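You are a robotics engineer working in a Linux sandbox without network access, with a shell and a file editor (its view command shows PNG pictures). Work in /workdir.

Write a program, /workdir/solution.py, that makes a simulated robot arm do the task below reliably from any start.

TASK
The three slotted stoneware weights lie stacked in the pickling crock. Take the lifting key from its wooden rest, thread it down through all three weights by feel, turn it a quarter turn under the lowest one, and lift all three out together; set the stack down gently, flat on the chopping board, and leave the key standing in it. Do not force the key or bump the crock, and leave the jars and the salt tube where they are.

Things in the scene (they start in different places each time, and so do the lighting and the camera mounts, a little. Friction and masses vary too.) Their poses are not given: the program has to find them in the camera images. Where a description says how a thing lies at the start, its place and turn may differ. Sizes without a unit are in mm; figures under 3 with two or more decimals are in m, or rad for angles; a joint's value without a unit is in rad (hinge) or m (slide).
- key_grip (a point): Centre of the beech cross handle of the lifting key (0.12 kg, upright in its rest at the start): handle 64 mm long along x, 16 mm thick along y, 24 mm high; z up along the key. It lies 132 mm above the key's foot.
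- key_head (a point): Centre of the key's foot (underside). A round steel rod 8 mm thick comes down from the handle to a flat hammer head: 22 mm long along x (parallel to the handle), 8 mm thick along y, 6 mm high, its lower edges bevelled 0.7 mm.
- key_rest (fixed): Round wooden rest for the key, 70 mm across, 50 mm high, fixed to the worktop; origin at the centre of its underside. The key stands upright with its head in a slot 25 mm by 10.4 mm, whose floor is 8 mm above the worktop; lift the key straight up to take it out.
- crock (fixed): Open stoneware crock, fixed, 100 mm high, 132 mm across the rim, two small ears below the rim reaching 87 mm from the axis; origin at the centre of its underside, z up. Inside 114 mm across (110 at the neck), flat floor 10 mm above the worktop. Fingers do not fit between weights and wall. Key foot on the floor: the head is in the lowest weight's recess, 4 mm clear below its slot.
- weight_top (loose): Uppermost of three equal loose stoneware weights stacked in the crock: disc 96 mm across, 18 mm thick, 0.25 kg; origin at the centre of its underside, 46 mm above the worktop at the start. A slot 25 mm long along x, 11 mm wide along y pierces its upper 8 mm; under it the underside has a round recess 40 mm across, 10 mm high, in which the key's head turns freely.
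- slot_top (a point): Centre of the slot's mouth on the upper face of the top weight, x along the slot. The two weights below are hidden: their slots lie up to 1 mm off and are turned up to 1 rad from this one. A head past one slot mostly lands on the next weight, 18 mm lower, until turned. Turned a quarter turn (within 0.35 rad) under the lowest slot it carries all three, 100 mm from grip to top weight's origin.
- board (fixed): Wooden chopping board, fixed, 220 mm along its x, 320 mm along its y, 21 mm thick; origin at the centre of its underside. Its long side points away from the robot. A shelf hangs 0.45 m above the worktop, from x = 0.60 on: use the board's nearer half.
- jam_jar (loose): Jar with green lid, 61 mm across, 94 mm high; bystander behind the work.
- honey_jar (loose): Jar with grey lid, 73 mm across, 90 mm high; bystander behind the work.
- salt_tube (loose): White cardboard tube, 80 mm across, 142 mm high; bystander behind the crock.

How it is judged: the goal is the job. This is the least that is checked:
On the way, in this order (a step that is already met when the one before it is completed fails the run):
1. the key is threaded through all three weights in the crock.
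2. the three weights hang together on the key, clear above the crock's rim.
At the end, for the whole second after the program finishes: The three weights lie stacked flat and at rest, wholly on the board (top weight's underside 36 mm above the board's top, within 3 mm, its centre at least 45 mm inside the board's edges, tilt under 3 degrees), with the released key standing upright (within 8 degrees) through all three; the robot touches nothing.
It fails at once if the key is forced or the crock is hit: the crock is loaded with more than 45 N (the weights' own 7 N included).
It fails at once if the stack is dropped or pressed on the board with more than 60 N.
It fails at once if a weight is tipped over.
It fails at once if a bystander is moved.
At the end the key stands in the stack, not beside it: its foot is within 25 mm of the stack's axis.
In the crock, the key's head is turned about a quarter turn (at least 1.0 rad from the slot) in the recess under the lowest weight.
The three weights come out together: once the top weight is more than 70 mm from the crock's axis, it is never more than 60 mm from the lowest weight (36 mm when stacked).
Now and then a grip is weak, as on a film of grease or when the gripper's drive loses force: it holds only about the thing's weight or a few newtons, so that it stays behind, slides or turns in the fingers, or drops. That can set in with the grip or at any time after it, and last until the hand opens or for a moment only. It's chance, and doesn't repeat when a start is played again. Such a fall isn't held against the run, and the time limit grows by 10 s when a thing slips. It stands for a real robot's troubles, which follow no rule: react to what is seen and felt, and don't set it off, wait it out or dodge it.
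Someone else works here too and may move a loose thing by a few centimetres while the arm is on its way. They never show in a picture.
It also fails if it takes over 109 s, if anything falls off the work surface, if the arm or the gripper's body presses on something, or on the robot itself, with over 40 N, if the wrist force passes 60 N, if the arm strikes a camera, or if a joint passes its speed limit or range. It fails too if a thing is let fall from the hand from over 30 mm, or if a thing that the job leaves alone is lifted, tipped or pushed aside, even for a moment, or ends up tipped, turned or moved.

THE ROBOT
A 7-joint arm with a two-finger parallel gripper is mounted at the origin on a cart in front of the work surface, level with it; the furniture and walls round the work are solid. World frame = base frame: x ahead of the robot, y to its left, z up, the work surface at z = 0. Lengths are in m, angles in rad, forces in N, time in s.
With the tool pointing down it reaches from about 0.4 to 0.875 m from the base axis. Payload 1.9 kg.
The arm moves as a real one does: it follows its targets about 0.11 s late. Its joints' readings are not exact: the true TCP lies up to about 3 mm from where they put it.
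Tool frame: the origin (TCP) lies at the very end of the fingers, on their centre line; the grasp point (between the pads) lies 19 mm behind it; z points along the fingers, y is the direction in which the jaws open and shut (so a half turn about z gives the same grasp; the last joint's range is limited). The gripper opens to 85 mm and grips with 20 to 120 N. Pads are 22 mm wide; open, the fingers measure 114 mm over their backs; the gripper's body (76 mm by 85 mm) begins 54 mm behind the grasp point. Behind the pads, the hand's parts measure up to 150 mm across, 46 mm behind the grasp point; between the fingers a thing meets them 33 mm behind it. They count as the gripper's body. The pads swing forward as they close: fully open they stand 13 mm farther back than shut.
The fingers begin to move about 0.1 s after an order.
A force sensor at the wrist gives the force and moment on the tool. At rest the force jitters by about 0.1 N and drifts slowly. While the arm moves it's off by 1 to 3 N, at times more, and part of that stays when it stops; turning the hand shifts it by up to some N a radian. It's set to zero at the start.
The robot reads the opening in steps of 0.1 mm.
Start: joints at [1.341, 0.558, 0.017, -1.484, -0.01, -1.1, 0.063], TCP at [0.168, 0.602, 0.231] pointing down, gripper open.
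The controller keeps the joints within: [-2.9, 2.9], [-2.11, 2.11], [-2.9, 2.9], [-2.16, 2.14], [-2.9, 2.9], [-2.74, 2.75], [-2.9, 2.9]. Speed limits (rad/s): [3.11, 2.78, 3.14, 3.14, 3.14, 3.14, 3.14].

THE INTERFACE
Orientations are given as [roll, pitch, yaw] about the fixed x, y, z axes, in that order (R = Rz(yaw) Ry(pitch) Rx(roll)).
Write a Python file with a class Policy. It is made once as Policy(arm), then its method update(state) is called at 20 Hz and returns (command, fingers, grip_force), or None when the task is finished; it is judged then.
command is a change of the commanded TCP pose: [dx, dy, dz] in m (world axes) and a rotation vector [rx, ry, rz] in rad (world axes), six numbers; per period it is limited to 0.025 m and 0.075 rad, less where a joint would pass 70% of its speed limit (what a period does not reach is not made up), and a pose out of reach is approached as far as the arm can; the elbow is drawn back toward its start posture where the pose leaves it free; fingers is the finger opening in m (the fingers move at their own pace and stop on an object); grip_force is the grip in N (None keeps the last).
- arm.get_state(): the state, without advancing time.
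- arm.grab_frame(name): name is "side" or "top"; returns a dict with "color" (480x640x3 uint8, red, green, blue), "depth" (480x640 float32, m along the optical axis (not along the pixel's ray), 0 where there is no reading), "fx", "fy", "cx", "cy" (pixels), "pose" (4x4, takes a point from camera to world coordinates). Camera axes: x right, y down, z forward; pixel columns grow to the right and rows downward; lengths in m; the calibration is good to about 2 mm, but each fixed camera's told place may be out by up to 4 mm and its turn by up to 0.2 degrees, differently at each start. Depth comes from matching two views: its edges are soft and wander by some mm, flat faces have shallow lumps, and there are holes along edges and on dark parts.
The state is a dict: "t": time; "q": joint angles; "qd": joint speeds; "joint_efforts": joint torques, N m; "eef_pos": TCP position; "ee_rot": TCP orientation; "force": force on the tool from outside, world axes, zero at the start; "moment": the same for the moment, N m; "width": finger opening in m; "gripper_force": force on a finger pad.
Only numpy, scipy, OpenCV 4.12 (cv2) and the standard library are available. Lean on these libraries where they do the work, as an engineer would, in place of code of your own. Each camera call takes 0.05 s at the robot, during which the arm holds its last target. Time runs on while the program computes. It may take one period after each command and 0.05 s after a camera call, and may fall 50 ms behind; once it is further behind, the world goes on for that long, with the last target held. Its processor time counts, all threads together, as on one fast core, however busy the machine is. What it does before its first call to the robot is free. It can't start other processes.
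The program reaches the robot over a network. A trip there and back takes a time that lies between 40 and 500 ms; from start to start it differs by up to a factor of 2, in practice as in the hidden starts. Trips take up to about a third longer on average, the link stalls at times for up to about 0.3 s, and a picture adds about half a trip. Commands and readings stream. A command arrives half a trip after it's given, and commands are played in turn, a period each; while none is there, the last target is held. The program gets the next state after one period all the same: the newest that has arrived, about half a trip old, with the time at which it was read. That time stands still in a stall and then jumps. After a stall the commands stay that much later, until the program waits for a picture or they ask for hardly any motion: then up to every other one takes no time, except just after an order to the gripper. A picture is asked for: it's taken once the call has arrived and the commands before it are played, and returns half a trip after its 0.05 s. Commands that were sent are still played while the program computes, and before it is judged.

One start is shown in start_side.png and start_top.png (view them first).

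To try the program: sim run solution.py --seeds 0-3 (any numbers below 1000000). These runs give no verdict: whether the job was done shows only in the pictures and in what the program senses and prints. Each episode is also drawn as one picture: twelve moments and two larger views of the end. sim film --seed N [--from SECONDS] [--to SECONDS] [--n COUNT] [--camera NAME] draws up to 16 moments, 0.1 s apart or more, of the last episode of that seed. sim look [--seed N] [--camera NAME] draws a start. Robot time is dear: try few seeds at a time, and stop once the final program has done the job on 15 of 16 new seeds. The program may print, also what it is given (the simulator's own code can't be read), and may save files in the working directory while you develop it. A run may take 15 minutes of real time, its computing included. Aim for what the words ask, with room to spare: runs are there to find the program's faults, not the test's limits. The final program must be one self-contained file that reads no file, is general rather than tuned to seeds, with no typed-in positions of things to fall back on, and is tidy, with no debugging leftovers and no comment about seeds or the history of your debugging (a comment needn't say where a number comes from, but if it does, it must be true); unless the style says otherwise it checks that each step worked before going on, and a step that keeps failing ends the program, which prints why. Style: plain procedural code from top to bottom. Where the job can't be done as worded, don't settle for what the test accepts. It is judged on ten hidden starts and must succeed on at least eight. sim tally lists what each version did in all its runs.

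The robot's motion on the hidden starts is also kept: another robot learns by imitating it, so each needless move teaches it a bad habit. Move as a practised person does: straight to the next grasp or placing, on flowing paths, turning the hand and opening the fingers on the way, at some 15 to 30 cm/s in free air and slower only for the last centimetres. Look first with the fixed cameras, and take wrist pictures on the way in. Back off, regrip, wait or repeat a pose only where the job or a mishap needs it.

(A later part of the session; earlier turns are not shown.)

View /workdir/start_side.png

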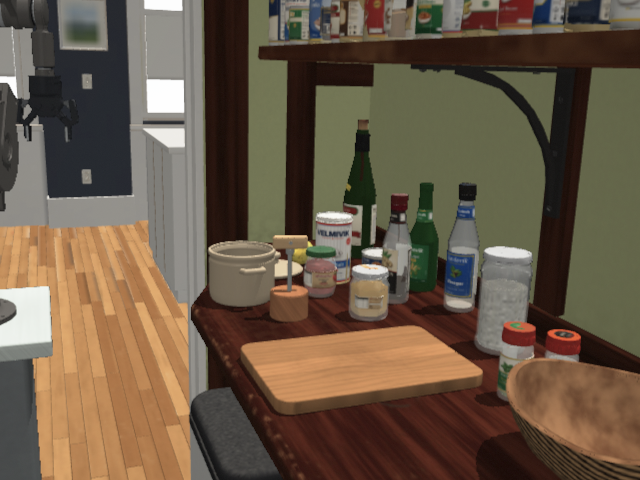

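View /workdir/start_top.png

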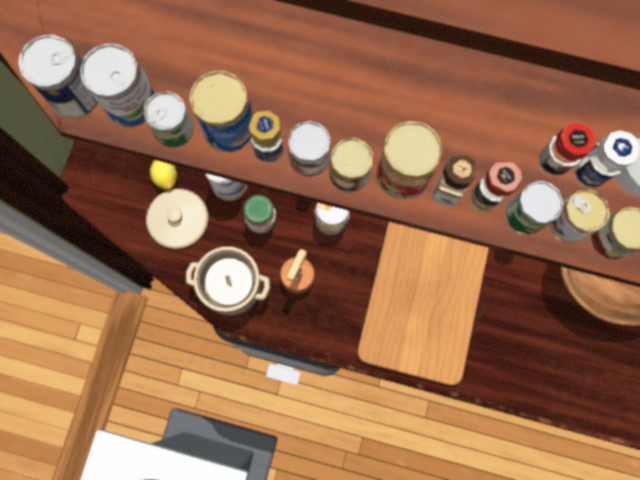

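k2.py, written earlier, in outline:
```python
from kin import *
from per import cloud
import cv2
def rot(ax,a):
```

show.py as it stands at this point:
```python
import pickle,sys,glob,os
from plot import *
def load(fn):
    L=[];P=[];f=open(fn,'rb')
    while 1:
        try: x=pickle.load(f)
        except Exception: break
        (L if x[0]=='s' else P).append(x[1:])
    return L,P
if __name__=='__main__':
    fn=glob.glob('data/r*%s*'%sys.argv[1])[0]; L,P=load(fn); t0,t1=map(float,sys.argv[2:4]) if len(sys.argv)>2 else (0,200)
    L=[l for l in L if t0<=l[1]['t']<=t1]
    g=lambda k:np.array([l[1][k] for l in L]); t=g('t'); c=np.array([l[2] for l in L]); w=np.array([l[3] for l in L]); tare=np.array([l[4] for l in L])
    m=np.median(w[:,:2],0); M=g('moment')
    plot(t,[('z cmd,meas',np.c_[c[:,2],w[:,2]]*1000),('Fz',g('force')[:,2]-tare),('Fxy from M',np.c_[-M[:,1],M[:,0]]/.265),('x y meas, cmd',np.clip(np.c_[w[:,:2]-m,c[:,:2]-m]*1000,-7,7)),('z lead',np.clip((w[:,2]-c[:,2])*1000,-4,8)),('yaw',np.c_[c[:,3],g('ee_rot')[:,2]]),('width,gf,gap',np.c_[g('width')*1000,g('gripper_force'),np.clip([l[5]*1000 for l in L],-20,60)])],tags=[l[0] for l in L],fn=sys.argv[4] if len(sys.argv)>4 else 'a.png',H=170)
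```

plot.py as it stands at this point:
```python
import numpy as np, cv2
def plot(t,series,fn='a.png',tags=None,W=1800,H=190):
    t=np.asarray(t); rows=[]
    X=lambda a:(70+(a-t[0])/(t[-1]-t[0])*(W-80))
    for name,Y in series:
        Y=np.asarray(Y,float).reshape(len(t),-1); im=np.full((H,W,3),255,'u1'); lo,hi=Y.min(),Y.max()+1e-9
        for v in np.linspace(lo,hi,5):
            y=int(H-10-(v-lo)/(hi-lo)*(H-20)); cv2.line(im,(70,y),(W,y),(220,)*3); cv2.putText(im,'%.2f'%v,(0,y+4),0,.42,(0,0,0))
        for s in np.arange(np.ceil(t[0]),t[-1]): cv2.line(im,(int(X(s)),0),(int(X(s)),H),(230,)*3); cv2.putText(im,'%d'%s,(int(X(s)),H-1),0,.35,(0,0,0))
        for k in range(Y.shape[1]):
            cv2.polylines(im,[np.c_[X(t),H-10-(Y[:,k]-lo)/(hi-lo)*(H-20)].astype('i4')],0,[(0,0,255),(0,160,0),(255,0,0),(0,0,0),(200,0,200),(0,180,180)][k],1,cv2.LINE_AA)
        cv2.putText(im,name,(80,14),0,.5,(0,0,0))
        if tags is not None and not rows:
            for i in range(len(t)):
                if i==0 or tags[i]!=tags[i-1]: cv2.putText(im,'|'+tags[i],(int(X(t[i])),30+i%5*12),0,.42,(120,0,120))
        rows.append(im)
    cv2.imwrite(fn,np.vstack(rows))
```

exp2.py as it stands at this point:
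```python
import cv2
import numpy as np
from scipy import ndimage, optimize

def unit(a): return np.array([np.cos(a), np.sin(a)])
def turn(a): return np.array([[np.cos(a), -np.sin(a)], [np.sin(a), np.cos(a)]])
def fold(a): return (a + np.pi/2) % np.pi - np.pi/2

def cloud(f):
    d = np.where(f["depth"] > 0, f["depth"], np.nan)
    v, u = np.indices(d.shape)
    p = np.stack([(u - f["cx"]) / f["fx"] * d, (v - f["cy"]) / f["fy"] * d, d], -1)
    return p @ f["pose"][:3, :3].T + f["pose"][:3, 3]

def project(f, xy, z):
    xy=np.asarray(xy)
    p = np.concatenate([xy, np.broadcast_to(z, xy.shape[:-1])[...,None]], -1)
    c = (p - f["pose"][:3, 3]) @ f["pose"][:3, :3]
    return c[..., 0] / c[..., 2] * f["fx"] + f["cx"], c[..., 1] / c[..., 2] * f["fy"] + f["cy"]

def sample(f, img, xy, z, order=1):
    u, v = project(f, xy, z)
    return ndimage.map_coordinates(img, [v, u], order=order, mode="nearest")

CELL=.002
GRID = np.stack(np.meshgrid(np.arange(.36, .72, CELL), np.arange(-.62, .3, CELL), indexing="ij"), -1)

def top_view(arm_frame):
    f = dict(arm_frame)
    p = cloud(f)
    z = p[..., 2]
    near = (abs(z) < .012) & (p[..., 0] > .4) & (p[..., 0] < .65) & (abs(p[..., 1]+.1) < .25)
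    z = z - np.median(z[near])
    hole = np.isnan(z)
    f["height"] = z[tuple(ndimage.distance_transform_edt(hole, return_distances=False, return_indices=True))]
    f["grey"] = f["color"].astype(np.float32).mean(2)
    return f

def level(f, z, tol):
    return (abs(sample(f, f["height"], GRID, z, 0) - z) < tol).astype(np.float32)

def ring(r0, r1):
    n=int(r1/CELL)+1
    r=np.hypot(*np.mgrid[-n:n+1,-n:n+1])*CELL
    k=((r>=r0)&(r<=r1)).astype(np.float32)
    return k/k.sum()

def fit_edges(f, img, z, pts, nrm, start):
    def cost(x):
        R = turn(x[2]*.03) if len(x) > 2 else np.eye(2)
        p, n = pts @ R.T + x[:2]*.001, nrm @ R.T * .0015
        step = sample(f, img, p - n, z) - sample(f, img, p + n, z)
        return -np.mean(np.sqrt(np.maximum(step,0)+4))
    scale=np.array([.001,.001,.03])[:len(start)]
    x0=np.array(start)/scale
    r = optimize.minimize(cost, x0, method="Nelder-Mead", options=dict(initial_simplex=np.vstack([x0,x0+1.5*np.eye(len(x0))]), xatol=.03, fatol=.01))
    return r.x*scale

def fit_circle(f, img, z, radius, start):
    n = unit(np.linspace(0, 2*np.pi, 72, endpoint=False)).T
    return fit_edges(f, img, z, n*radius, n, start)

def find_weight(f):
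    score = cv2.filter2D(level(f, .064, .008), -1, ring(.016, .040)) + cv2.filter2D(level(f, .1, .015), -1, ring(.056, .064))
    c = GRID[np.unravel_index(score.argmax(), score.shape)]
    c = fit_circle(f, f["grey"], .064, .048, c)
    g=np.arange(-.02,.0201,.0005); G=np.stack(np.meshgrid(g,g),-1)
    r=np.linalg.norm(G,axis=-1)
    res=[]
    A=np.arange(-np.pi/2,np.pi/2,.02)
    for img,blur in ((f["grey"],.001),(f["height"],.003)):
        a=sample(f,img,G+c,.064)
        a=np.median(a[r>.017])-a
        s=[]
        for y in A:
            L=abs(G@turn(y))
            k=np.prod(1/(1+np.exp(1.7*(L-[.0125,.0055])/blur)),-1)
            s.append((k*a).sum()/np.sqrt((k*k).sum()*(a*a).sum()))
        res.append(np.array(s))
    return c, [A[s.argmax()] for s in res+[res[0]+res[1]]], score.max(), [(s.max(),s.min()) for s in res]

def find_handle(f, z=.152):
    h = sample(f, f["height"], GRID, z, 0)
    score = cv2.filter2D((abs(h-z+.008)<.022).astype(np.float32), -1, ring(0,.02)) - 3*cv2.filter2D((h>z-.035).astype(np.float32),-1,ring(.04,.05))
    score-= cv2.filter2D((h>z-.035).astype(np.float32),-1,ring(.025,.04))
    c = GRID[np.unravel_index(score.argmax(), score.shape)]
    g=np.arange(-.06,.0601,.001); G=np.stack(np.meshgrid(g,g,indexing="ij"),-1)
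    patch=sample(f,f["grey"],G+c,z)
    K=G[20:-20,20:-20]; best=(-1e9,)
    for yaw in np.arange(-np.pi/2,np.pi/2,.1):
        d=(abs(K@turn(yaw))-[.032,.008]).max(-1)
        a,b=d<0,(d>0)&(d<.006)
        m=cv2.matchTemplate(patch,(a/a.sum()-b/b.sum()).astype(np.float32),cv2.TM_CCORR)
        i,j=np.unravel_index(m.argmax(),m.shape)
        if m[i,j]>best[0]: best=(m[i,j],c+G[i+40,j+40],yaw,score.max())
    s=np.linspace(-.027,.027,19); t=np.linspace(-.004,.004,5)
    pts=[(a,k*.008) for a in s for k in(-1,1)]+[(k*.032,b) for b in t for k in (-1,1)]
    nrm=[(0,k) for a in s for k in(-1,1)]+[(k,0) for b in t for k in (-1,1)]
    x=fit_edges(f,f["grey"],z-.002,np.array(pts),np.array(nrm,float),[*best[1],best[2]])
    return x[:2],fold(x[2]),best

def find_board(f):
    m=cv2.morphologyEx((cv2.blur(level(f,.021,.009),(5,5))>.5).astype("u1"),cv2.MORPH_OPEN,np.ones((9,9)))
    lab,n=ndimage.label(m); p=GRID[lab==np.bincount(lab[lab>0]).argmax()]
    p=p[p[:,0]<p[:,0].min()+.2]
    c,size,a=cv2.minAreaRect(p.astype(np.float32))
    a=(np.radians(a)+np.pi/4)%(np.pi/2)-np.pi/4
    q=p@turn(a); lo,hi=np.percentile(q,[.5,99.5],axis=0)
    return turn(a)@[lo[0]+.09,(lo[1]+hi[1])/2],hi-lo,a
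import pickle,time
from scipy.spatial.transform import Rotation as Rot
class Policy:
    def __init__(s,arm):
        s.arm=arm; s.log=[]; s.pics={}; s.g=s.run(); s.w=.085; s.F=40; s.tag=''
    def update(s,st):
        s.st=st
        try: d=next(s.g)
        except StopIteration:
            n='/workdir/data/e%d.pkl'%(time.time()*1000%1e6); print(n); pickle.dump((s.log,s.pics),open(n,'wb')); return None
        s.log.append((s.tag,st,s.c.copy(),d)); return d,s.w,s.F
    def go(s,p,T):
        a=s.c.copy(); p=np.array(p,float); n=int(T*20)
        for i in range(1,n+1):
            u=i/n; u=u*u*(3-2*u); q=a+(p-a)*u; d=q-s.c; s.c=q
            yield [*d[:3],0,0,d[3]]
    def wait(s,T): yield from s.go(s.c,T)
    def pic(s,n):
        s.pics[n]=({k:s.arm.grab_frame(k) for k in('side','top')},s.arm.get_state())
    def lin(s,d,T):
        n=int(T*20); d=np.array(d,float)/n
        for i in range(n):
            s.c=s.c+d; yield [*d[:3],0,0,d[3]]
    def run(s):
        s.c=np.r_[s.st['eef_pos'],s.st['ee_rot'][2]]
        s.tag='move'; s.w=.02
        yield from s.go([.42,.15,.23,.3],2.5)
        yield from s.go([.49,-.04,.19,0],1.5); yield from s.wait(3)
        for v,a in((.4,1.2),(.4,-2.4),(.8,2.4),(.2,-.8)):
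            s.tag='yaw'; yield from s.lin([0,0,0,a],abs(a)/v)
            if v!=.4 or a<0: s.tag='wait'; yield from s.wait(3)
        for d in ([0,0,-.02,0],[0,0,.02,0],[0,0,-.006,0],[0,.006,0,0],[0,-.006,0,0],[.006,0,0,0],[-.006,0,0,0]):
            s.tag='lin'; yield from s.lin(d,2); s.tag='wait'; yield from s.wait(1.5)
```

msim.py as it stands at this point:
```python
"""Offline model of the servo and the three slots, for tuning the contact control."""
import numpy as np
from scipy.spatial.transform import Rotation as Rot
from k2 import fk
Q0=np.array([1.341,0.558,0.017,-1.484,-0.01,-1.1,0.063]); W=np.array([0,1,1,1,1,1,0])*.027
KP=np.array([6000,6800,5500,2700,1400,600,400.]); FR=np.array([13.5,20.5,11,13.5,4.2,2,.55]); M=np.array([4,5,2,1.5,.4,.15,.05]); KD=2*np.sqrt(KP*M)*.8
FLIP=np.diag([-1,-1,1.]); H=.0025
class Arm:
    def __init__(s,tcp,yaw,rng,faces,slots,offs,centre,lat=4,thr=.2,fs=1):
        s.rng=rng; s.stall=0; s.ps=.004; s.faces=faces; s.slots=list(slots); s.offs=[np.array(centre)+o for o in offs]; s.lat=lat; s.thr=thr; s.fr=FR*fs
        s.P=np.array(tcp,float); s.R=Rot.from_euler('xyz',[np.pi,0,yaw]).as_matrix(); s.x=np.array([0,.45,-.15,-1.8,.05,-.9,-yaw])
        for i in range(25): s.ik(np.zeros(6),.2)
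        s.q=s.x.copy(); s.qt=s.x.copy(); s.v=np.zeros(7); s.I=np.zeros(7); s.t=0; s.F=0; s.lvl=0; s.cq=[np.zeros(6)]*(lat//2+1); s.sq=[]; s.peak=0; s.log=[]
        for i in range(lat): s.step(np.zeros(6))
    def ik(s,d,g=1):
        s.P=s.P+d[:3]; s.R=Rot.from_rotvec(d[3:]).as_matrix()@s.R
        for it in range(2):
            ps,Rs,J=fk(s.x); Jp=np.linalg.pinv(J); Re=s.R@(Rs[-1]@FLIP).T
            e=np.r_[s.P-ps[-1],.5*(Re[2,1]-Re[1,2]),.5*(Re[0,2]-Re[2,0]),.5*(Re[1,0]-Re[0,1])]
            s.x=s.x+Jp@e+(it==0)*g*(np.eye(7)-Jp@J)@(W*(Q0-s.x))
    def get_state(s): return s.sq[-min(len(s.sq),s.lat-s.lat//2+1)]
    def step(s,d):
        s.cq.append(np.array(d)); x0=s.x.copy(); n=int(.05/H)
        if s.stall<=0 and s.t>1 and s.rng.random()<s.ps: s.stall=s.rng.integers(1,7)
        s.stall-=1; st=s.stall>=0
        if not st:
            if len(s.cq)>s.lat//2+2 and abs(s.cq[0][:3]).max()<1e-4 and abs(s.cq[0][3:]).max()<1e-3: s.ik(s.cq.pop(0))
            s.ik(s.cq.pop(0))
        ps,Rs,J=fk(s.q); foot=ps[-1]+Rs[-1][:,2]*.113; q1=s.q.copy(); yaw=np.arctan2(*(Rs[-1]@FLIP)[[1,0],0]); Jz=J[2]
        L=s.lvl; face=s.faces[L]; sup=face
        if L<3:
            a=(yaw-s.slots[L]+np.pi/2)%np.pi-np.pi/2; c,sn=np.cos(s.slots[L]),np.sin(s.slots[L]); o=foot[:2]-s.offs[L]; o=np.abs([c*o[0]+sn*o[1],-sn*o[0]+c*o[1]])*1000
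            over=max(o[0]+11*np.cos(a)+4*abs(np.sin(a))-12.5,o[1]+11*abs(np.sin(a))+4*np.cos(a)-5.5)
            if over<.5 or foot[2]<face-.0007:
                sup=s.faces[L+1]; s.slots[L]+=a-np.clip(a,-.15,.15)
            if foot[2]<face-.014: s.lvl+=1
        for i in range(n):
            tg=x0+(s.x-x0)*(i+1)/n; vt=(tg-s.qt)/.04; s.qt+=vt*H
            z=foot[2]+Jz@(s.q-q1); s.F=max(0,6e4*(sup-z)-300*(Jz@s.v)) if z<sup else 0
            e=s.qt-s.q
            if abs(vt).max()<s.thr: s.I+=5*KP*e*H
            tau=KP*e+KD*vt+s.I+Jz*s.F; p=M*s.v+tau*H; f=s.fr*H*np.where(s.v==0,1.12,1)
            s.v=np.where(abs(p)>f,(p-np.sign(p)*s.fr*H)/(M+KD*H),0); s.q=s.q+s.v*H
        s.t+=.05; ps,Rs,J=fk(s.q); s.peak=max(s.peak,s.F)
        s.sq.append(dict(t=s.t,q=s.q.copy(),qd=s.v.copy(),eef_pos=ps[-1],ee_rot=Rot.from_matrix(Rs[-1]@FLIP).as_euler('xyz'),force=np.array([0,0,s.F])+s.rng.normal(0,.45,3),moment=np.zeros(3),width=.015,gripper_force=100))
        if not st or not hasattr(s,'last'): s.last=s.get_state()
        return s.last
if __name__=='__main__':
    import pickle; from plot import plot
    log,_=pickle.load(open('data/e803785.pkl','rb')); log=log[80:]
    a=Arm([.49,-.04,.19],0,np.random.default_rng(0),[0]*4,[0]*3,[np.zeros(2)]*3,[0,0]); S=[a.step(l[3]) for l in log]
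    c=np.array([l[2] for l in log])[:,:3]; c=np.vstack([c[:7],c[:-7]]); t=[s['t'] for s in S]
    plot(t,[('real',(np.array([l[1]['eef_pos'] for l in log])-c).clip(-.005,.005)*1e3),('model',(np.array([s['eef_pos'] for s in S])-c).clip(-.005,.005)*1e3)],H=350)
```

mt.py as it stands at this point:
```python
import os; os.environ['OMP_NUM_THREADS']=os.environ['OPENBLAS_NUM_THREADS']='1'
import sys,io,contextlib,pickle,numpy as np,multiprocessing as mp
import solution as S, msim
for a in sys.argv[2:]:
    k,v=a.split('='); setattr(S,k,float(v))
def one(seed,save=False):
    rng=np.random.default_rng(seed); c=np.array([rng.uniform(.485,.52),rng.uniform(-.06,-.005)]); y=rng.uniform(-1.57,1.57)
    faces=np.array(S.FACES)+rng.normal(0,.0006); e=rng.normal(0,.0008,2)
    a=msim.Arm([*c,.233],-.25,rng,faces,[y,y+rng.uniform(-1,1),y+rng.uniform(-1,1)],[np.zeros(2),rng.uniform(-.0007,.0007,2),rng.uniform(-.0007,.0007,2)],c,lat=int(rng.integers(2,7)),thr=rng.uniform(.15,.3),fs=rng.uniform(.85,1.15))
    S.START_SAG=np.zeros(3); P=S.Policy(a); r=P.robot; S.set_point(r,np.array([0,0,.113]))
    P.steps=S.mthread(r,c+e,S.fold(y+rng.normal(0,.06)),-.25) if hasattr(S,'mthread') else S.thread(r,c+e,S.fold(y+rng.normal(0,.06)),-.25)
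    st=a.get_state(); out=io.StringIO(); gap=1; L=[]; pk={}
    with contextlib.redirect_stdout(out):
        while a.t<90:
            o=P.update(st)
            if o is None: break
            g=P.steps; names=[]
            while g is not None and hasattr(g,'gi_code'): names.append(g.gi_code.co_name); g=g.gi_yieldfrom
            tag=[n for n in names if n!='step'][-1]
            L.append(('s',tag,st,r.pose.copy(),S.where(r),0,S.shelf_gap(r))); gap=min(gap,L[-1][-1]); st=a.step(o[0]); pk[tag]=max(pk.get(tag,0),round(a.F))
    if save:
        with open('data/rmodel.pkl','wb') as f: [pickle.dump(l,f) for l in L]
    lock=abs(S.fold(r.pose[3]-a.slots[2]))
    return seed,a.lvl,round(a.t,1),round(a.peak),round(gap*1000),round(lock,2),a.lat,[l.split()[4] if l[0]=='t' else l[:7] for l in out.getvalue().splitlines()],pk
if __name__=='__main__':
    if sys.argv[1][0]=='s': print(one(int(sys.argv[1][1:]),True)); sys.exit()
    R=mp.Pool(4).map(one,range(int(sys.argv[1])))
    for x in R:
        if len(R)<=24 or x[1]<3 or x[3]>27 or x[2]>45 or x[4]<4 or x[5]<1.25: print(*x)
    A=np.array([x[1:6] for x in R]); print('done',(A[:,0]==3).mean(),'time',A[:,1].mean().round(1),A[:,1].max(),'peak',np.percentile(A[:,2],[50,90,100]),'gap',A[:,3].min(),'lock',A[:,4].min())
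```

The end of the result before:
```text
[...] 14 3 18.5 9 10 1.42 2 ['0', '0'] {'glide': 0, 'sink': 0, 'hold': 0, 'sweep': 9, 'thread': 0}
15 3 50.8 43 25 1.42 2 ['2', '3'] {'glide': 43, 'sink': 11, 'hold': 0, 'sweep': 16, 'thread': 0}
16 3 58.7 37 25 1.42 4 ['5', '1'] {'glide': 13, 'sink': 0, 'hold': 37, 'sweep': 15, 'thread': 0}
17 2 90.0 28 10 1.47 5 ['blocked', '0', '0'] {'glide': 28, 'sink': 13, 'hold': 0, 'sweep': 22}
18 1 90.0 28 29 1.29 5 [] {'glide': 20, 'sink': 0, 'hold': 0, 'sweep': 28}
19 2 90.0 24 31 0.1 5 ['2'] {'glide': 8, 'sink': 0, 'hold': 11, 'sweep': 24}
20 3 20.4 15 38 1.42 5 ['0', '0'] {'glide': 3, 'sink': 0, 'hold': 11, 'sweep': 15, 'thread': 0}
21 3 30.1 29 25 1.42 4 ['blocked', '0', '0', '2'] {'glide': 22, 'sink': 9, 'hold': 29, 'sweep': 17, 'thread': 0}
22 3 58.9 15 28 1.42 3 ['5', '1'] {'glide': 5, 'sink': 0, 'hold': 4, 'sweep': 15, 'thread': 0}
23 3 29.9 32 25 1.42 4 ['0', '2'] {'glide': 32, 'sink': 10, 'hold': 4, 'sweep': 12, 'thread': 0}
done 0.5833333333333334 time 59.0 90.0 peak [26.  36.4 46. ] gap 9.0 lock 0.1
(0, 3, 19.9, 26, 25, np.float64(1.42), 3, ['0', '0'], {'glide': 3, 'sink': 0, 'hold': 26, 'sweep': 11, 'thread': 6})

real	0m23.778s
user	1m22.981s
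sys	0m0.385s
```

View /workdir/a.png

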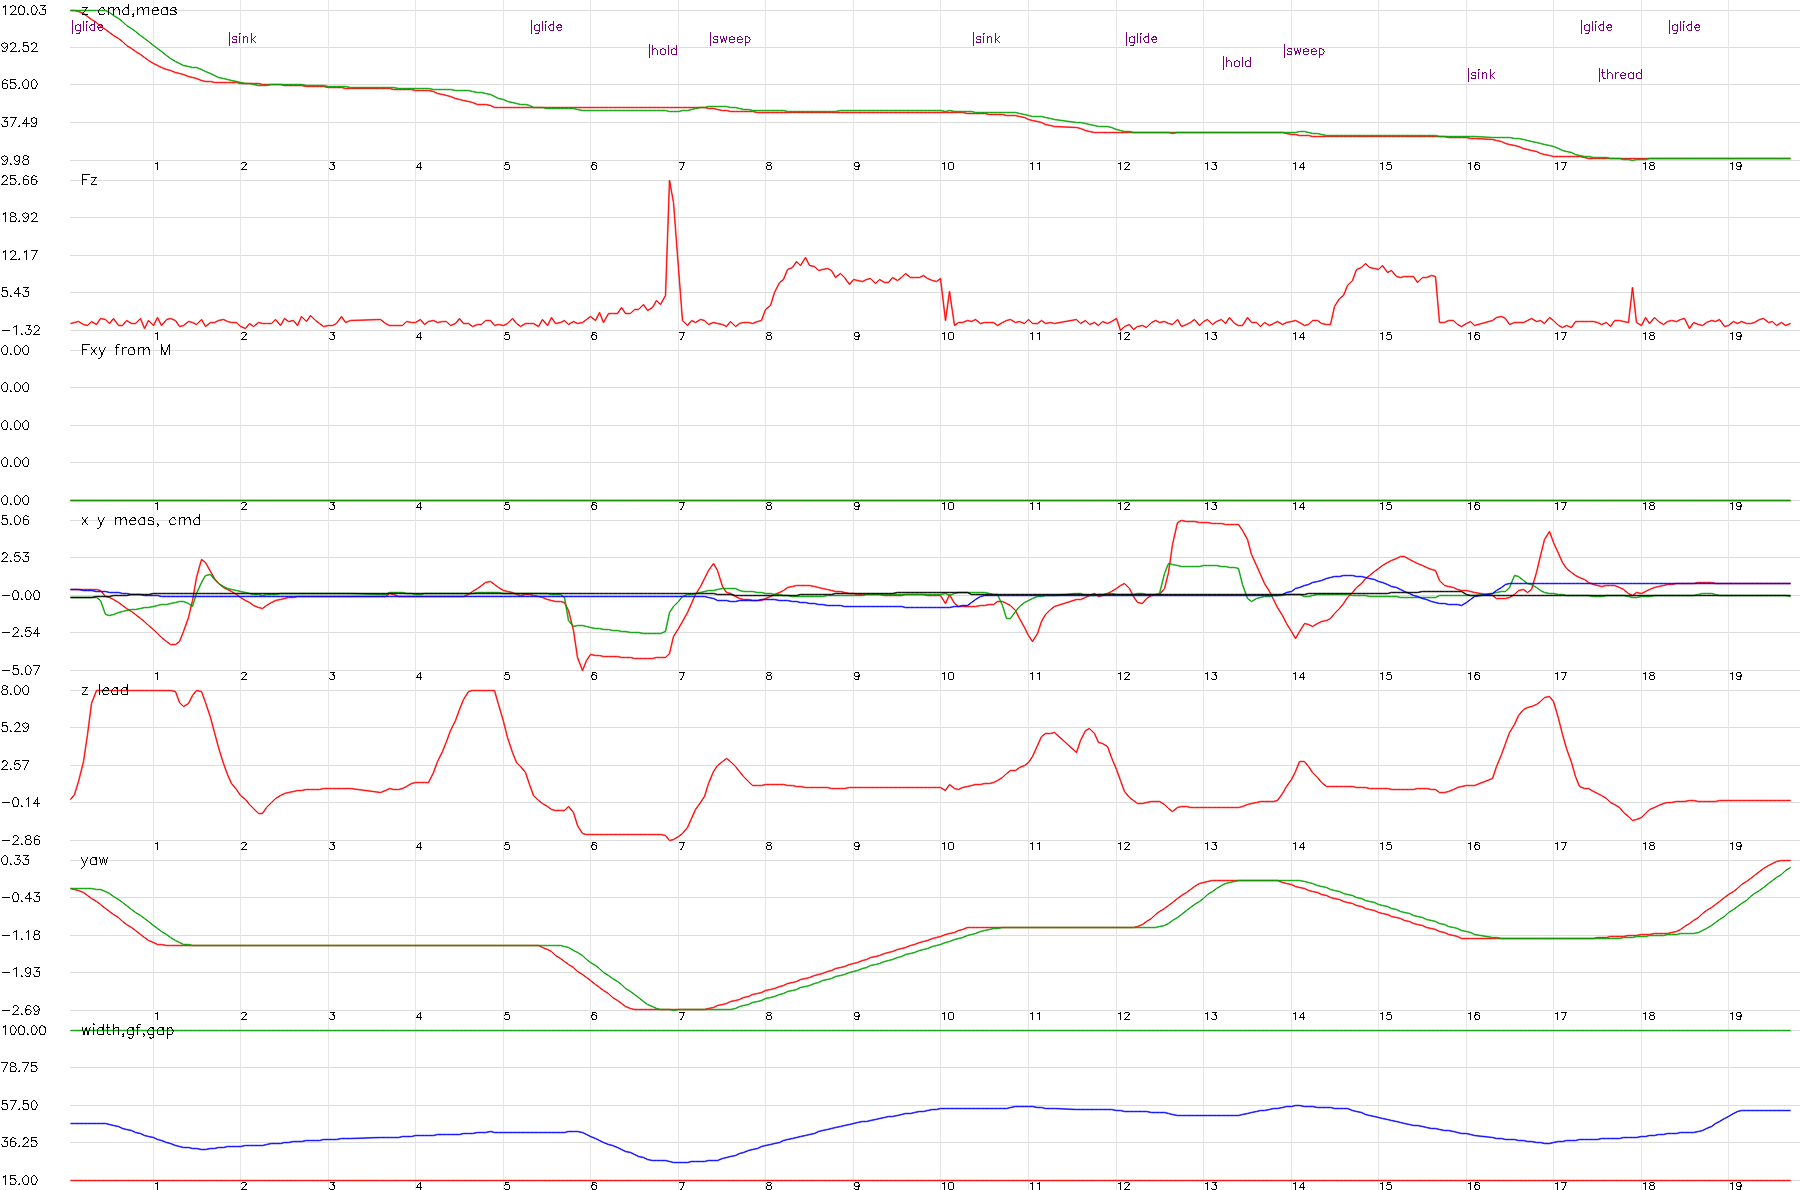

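```bash
cd /workdir; cat > k7.py <<'E'
from k2 import *
import glob
from show import load
from scipy.ndimage import maximum_filter1d as mx
qs=np.array([1.341,0.558,0.017,-1.484,-0.01,-1.1,0.063])
runs=[[l[1] for l in pickle.load(open(f,'rb'))[0]] for f in glob.glob('data/e*')]+[[l[1] for l in load(f)[0]] for f in glob.glob('data/r[0-9]*')]
rows=[]
for S in runs:
    t=np.array([s['t'] for s in S]); q=np.array([s['q'] for s in S]); E=np.array([s['joint_efforts'] for s in S]); qd=np.array([s['qd'] for s in S])
    for i in range(4,len(t)-12,2):
        w=slice(i-3,i+7)
        if abs(t[i+6]-t[i-3]-.45)>.02 or np.diff(t[w]).min()<.03: continue
        if (np.ptp(E[w],axis=0)>[1.5,2.5,1.2,1.5,.5,.5,.5]).any() or abs(qd[w,2]).min()<.002: continue
        qm=q[i:i+5].mean(0); J=fk(qm)[2]; n=np.linalg.svd(J)[2][-1]; n*=np.sign(n[2]); v=(q[i+4]-q[i])/(t[i+4]-t[i])*.05
        rows.append((n@v,n,qm,J@v,v,J))
b,n,q,X,v,J=map(np.array,zip(*rows)); print(len(b),b.std())
d=qs-q
def fit(name,A):
    x=np.linalg.lstsq(A,b,rcond=None)[0]; print(name,x,'%.2e'%np.std(A@x-b))
fit('W',n*d); fit('W+X',np.c_[n*d,X]); fit('2-6',(n*d)[:,1:6].sum(1)[:,None]); fit('2-6+X',np.c_[(n*d)[:,1:6].sum(1),X]); fit('2-6,1,7',np.c_[(n*d)[:,1:6].sum(1),(n*d)[:,[0,6]],X])
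fit('nv',np.c_[(n*d)[:,1:6].sum(1),(n*v)[:,[0,6]]])
E
python3 k7.py
```

```text
253 0.0033055242835492295
W [-0.0002  0.0248  0.0313  0.0309  0.024   0.0407 -0.0005] 2.03e-04
W+X [-0.0005  0.0148  0.0289  0.0352  0.0267  0.036  -0.0006 -0.1694  0.0545 -0.1474 -2.2316 -0.3389 -0.0058] 1.94e-04
2-6 [0.029] 2.61e-04
2-6+X [ 0.0287 -0.3476  0.0436 -0.1183 -1.7009 -0.5639 -0.0032] 2.54e-04
2-6,1,7 [ 0.0279 -0.     -0.0003 -0.3448  0.0405 -0.1807 -2.0501 -0.5148 -0.0065] 2.43e-04
nv [0.0287 0.0261 0.0089] 2.59e-04
```

```bash
cd /workdir; cat >> k7.py <<'E'
pred=.029*(n*d)[:,1:6].sum(1); o=np.argsort(pred)
for c in np.array_split(o,14): print('%.5f  res %.5f sd %.5f  yawrate %.3f'%(pred[c].mean(),(b-pred)[c].mean(),(b-pred)[c].std(),X[c,5].mean()))
m=abs(X).max(1)<2e-4; print(m.sum()); bb=b; b=b[m]
fit('still 2-6',(n*d)[m][:,1:6].sum(1)[:,None]); fit('still W',(n*d)[m])
E
python3 k7.py | tail -18
```

```text
nv [0.0287 0.0261 0.0089] 2.59e-04
-0.00533  res -0.00017 sd 0.00008  yawrate 0.028
-0.00323  res -0.00005 sd 0.00007  yawrate 0.017
-0.00223  res 0.00004 sd 0.00004  yawrate 0.016
-0.00143  res 0.00002 sd 0.00006  yawrate 0.009
-0.00057  res 0.00001 sd 0.00007  yawrate -0.000
0.00036  res -0.00005 sd 0.00005  yawrate -0.001
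0.00083  res -0.00003 sd 0.00007  yawrate -0.007
0.00135  res -0.00015 sd 0.00032  yawrate -0.012
0.00231  res 0.00006 sd 0.00010  yawrate -0.009
0.00299  res 0.00005 sd 0.00011  yawrate -0.010
0.00364  res 0.00004 sd 0.00010  yawrate -0.010
0.00426  res -0.00004 sd 0.00049  yawrate -0.014
0.00504  res -0.00014 sd 0.00068  yawrate -0.023
0.00652  res -0.00008 sd 0.00013  yawrate -0.028
71
still 2-6 [0.028] 4.34e-04
still W [-0.0052 -0.0226  0.0383  0.1085 -0.0245 -0.1051 -0.0007] 2.25e-04
```

```bash
cd /workdir; python3 - <<'E'
s=open('exp2.py').read()
s=s[:s.index("        for v,a in((.4")]+'''        for v in (.1,-.14,.18,-.22,.26,-.3,.34):
            s.tag='y%g'%v; yield from s.lin([0,0,0,v*2],2)
        s.tag='wait'; yield from s.wait(2)
        for v in (.015,-.02,.03,-.04,.05,-.06,.08):
            s.tag='z%g'%v; yield from s.lin([0,0,v*1.4,0],1.4)
'''
open('exp3.py','w').write(s)
E
sim run exp3.py --seeds 3; cat > k8.py <<'E'
import pickle,glob,os,msim,numpy as np; from plot import plot
log,_=pickle.load(open(max(glob.glob('data/e*'),key=os.path.getmtime),'rb')); log=log[80:]
t=np.arange(len(log))*.05; c=np.array([l[2] for l in log])[:,:3]
ser=[('real',(np.array([l[1]['eef_pos'] for l in log])-c-[.00025,.0003,0])[:,:2].clip(-.007,.007)*1e3),('qd max',[np.sort(abs(l[1]['qd']))[-1] for l in log])]
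for thr in (.1,.15,.2):
    a=msim.Arm([.49,-.04,.19],0,np.random.default_rng(0),[0]*4,[0]*3,[np.zeros(2)]*3,[0,0],thr=thr); a.ps=0; S=[a.step(l[3]) for l in log]
    ser.append(('model %g'%thr,(np.array([s['eef_pos'] for s in S])-c)[:,:2].clip(-.007,.007)*1e3))
plot(t,ser,tags=[l[0] for l in log],H=230)
E
sed -i 's/\*.027/*.029/' msim.py; python3 k8.py
```

View /workdir/a.png

```text
seed 3: ran (34.25 s)
  peaks (forces smoothed over 0.04 s; joint_speed as a share of its limit): {'wrist_N': 0.99, 'joint_speed': 0.15}
  printed:
    /workdir/data/e783792.pkl
seed 3 drawn, picture: /workdir/pics/film_12_3.png
1 run
```

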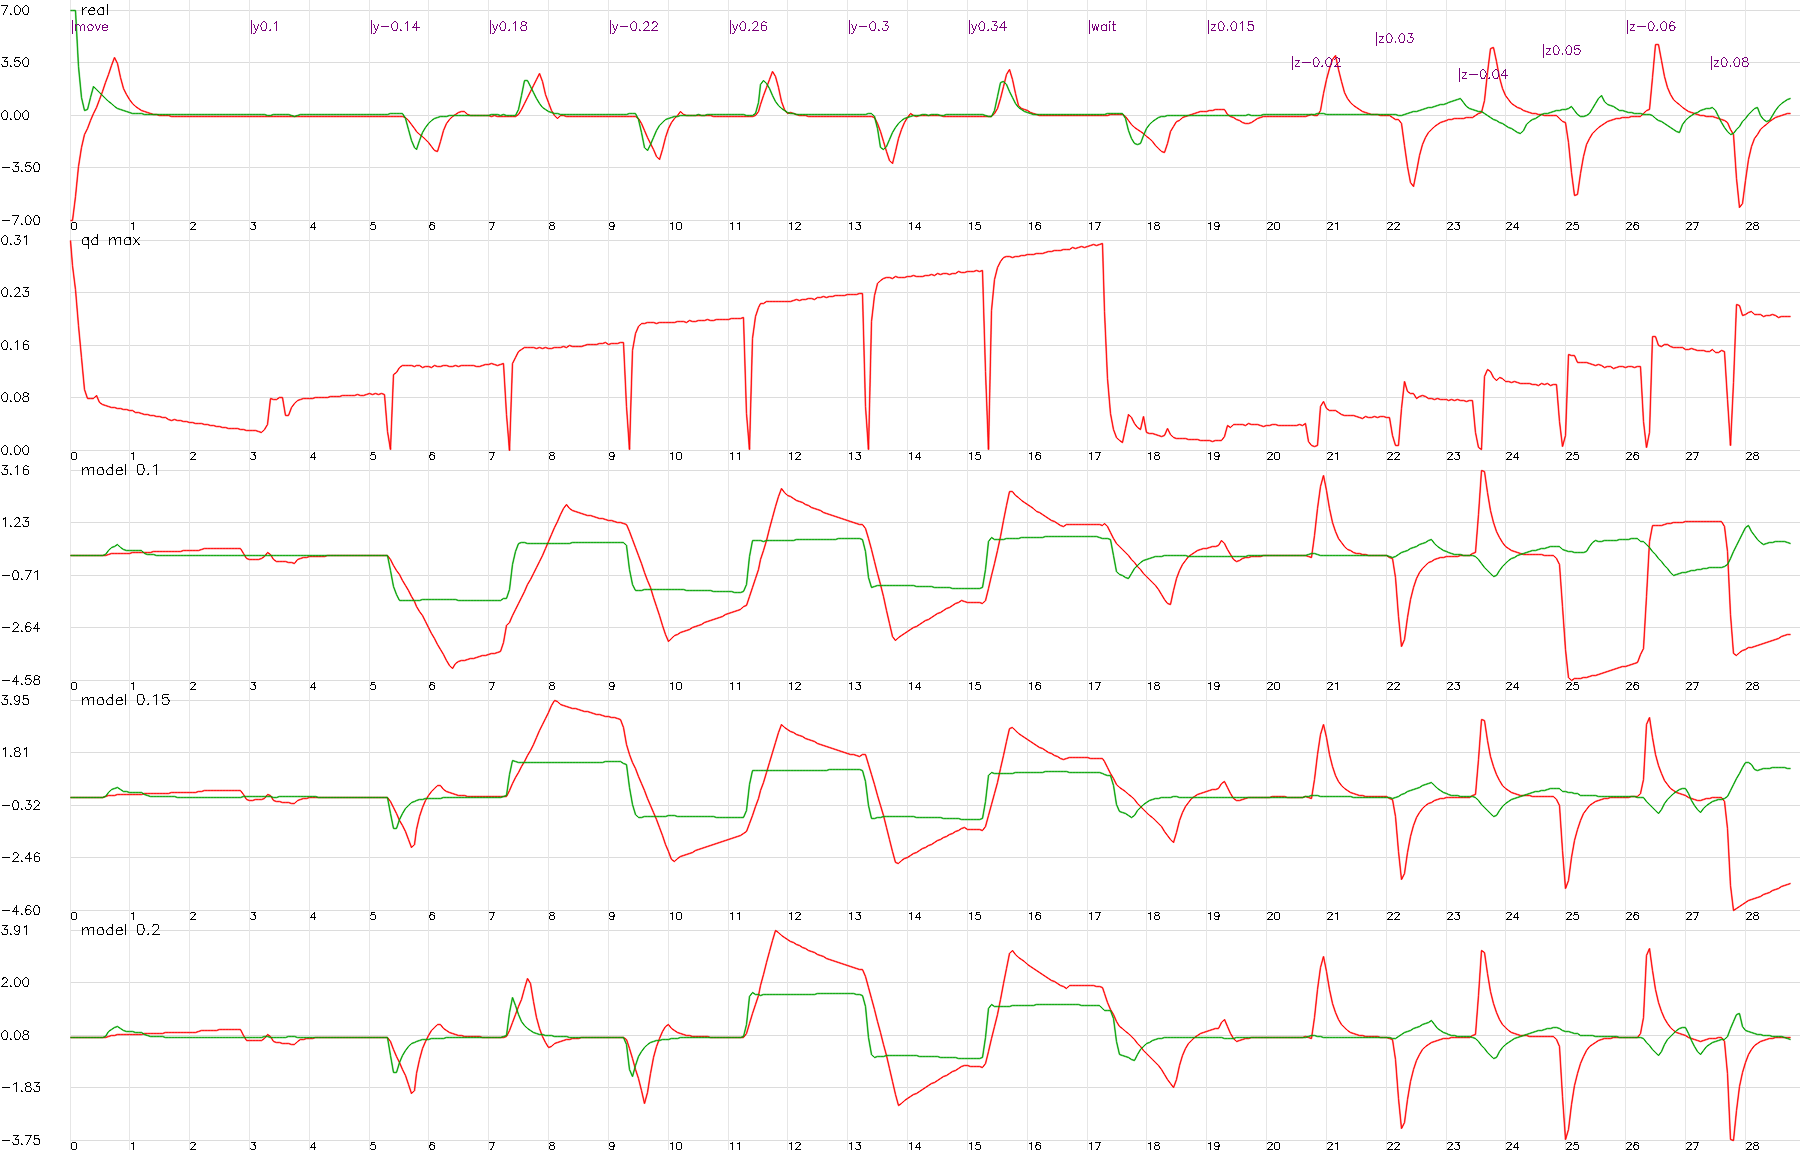

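```bash
cd /workdir; python3 - <<'E'
s=open('msim.py').read()
s=s.replace("vt=(tg-s.qt)/.04;","vt=(tg-s.qt)/PAR[0];").replace("s.I+=5*KP*e*H","s.I+=PAR[1]*KP*e*H").replace("tau=KP*e+KD*vt+","KD=KP*PAR[2]; tau=KP*e+KD*vt*PAR[3]+").replace("FLIP=np.diag","PAR=[.04,5,.04,1]\nFLIP=np.diag").replace("thr=.2,","thr=.32,")
open('msim.py','w').write(s)
E
cat > k9.py <<'E'
import os; os.environ['OMP_NUM_THREADS']=os.environ['OPENBLAS_NUM_THREADS']='1'
import pickle,msim,numpy as np,multiprocessing as mp; from plot import plot
np.set_printoptions(precision=3,suppress=True,linewidth=150)
K0=msim.KP.copy()
def tr(fn,n,x):
    log,_=pickle.load(open(fn,'rb')); log=log[80:80+n]; c=np.array([l[2] for l in log])[:,:3]
    msim.PAR[:]=[x[0],x[1],x[2],x[3]]; msim.KP[:6]=K0[:6]*x[4:10]
    a=msim.Arm([.49,-.04,.19],0,np.random.default_rng(0),[0]*4,[0]*3,[np.zeros(2)]*3,[0,0]); a.ps=0; S=[a.step(l[3]) for l in log]
    f=lambda S:np.c_[np.array([s['eef_pos'] for s in S])-c,np.array([[s['ee_rot'][0]%(2*np.pi)-np.pi,s['ee_rot'][1]] for s in S])*.5]*1e3
    R=f([l[1] for l in log])-[.25,.3,1,0,0]; Mo=f(S); i=np.arange(len(R))
    Mo=np.array([np.interp(i-x[10 if '783' in fn else 11],i,m) for m in Mo.T]).T
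    R[400 if '783' in fn else 999:,2]=Mo[400 if '783' in fn else 999:,2]
    return R[90:],Mo[90:]
def res(x): return np.concatenate([np.subtract(*tr(f,n,x)).ravel() for f,n in(('data/e783792.pkl',999),('data/e803785.pkl',290))])
x=np.array([.04,5,.06,.5,1,1,1,1,1,1,1.5,0]); h=np.array([.005,.3,.005,.1]+[.05]*6+[.3,.3]); pool=mp.Pool(4)
for it in range(7):
    R=pool.map(res,[x]+[x+np.eye(12)[k]*h for k in range(12)]); J=(np.array(R[1:])-R[0]).T; print(x,np.std(R[0]))
    x=x+h*np.clip(np.linalg.solve(J.T@J+2*np.eye(12),-J.T@R[0]),-5,5); x[0]=max(x[0],.01); x[2]=max(x[2],.015)
a,b=tr('data/e783792.pkl',999,x); c,d=tr('data/e803785.pkl',290,x); a=np.vstack([a,c]); b=np.vstack([b,d])
plot(np.arange(len(a))*.05,[(n,np.c_[a[:,k],b[:,k]].clip(-7,7)) for k,n in enumerate('xyzrp')],H=200); print(list(x.round(3)))
E
time python3 k9.py
```

View /workdir/a.png

```text
[0.04 5.   0.06 0.5  1.   1.   1.   1.   1.   1.   1.5  0.  ] 0.6435620599143833
[0.04  4.279 0.072 0.257 0.927 0.935 1.078 0.938 0.774 1.202 2.024 0.741] 0.3881109565870867
[0.046 3.63  0.071 0.315 0.905 0.907 1.056 0.912 0.666 1.236 1.441 1.213] 0.3171543636602855
[0.053 3.699 0.066 0.349 0.882 0.892 1.017 0.881 0.626 1.232 1.356 1.477] 0.3022185333642141
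[0.059 3.792 0.062 0.376 0.853 0.872 0.982 0.864 0.595 1.227 1.288 1.628] 0.29100604279536835
[0.064 3.884 0.058 0.398 0.82  0.852 0.947 0.846 0.568 1.224 1.236 1.733] 0.28249711880693684
[0.067 3.966 0.056 0.407 0.789 0.834 0.911 0.831 0.548 1.22  1.196 1.784] 0.2766559055501641
[np.float64(0.07), np.float64(4.037), np.float64(0.054), np.float64(0.408), np.float64(0.759), np.float64(0.819), np.float64(0.872), np.float64(0.819), np.float64(0.533), np.float64(1.216), np.float64(1.17), np.float64(1.801)]

real	1m0.259s
user	3m20.907s
sys	0m0.339s
```

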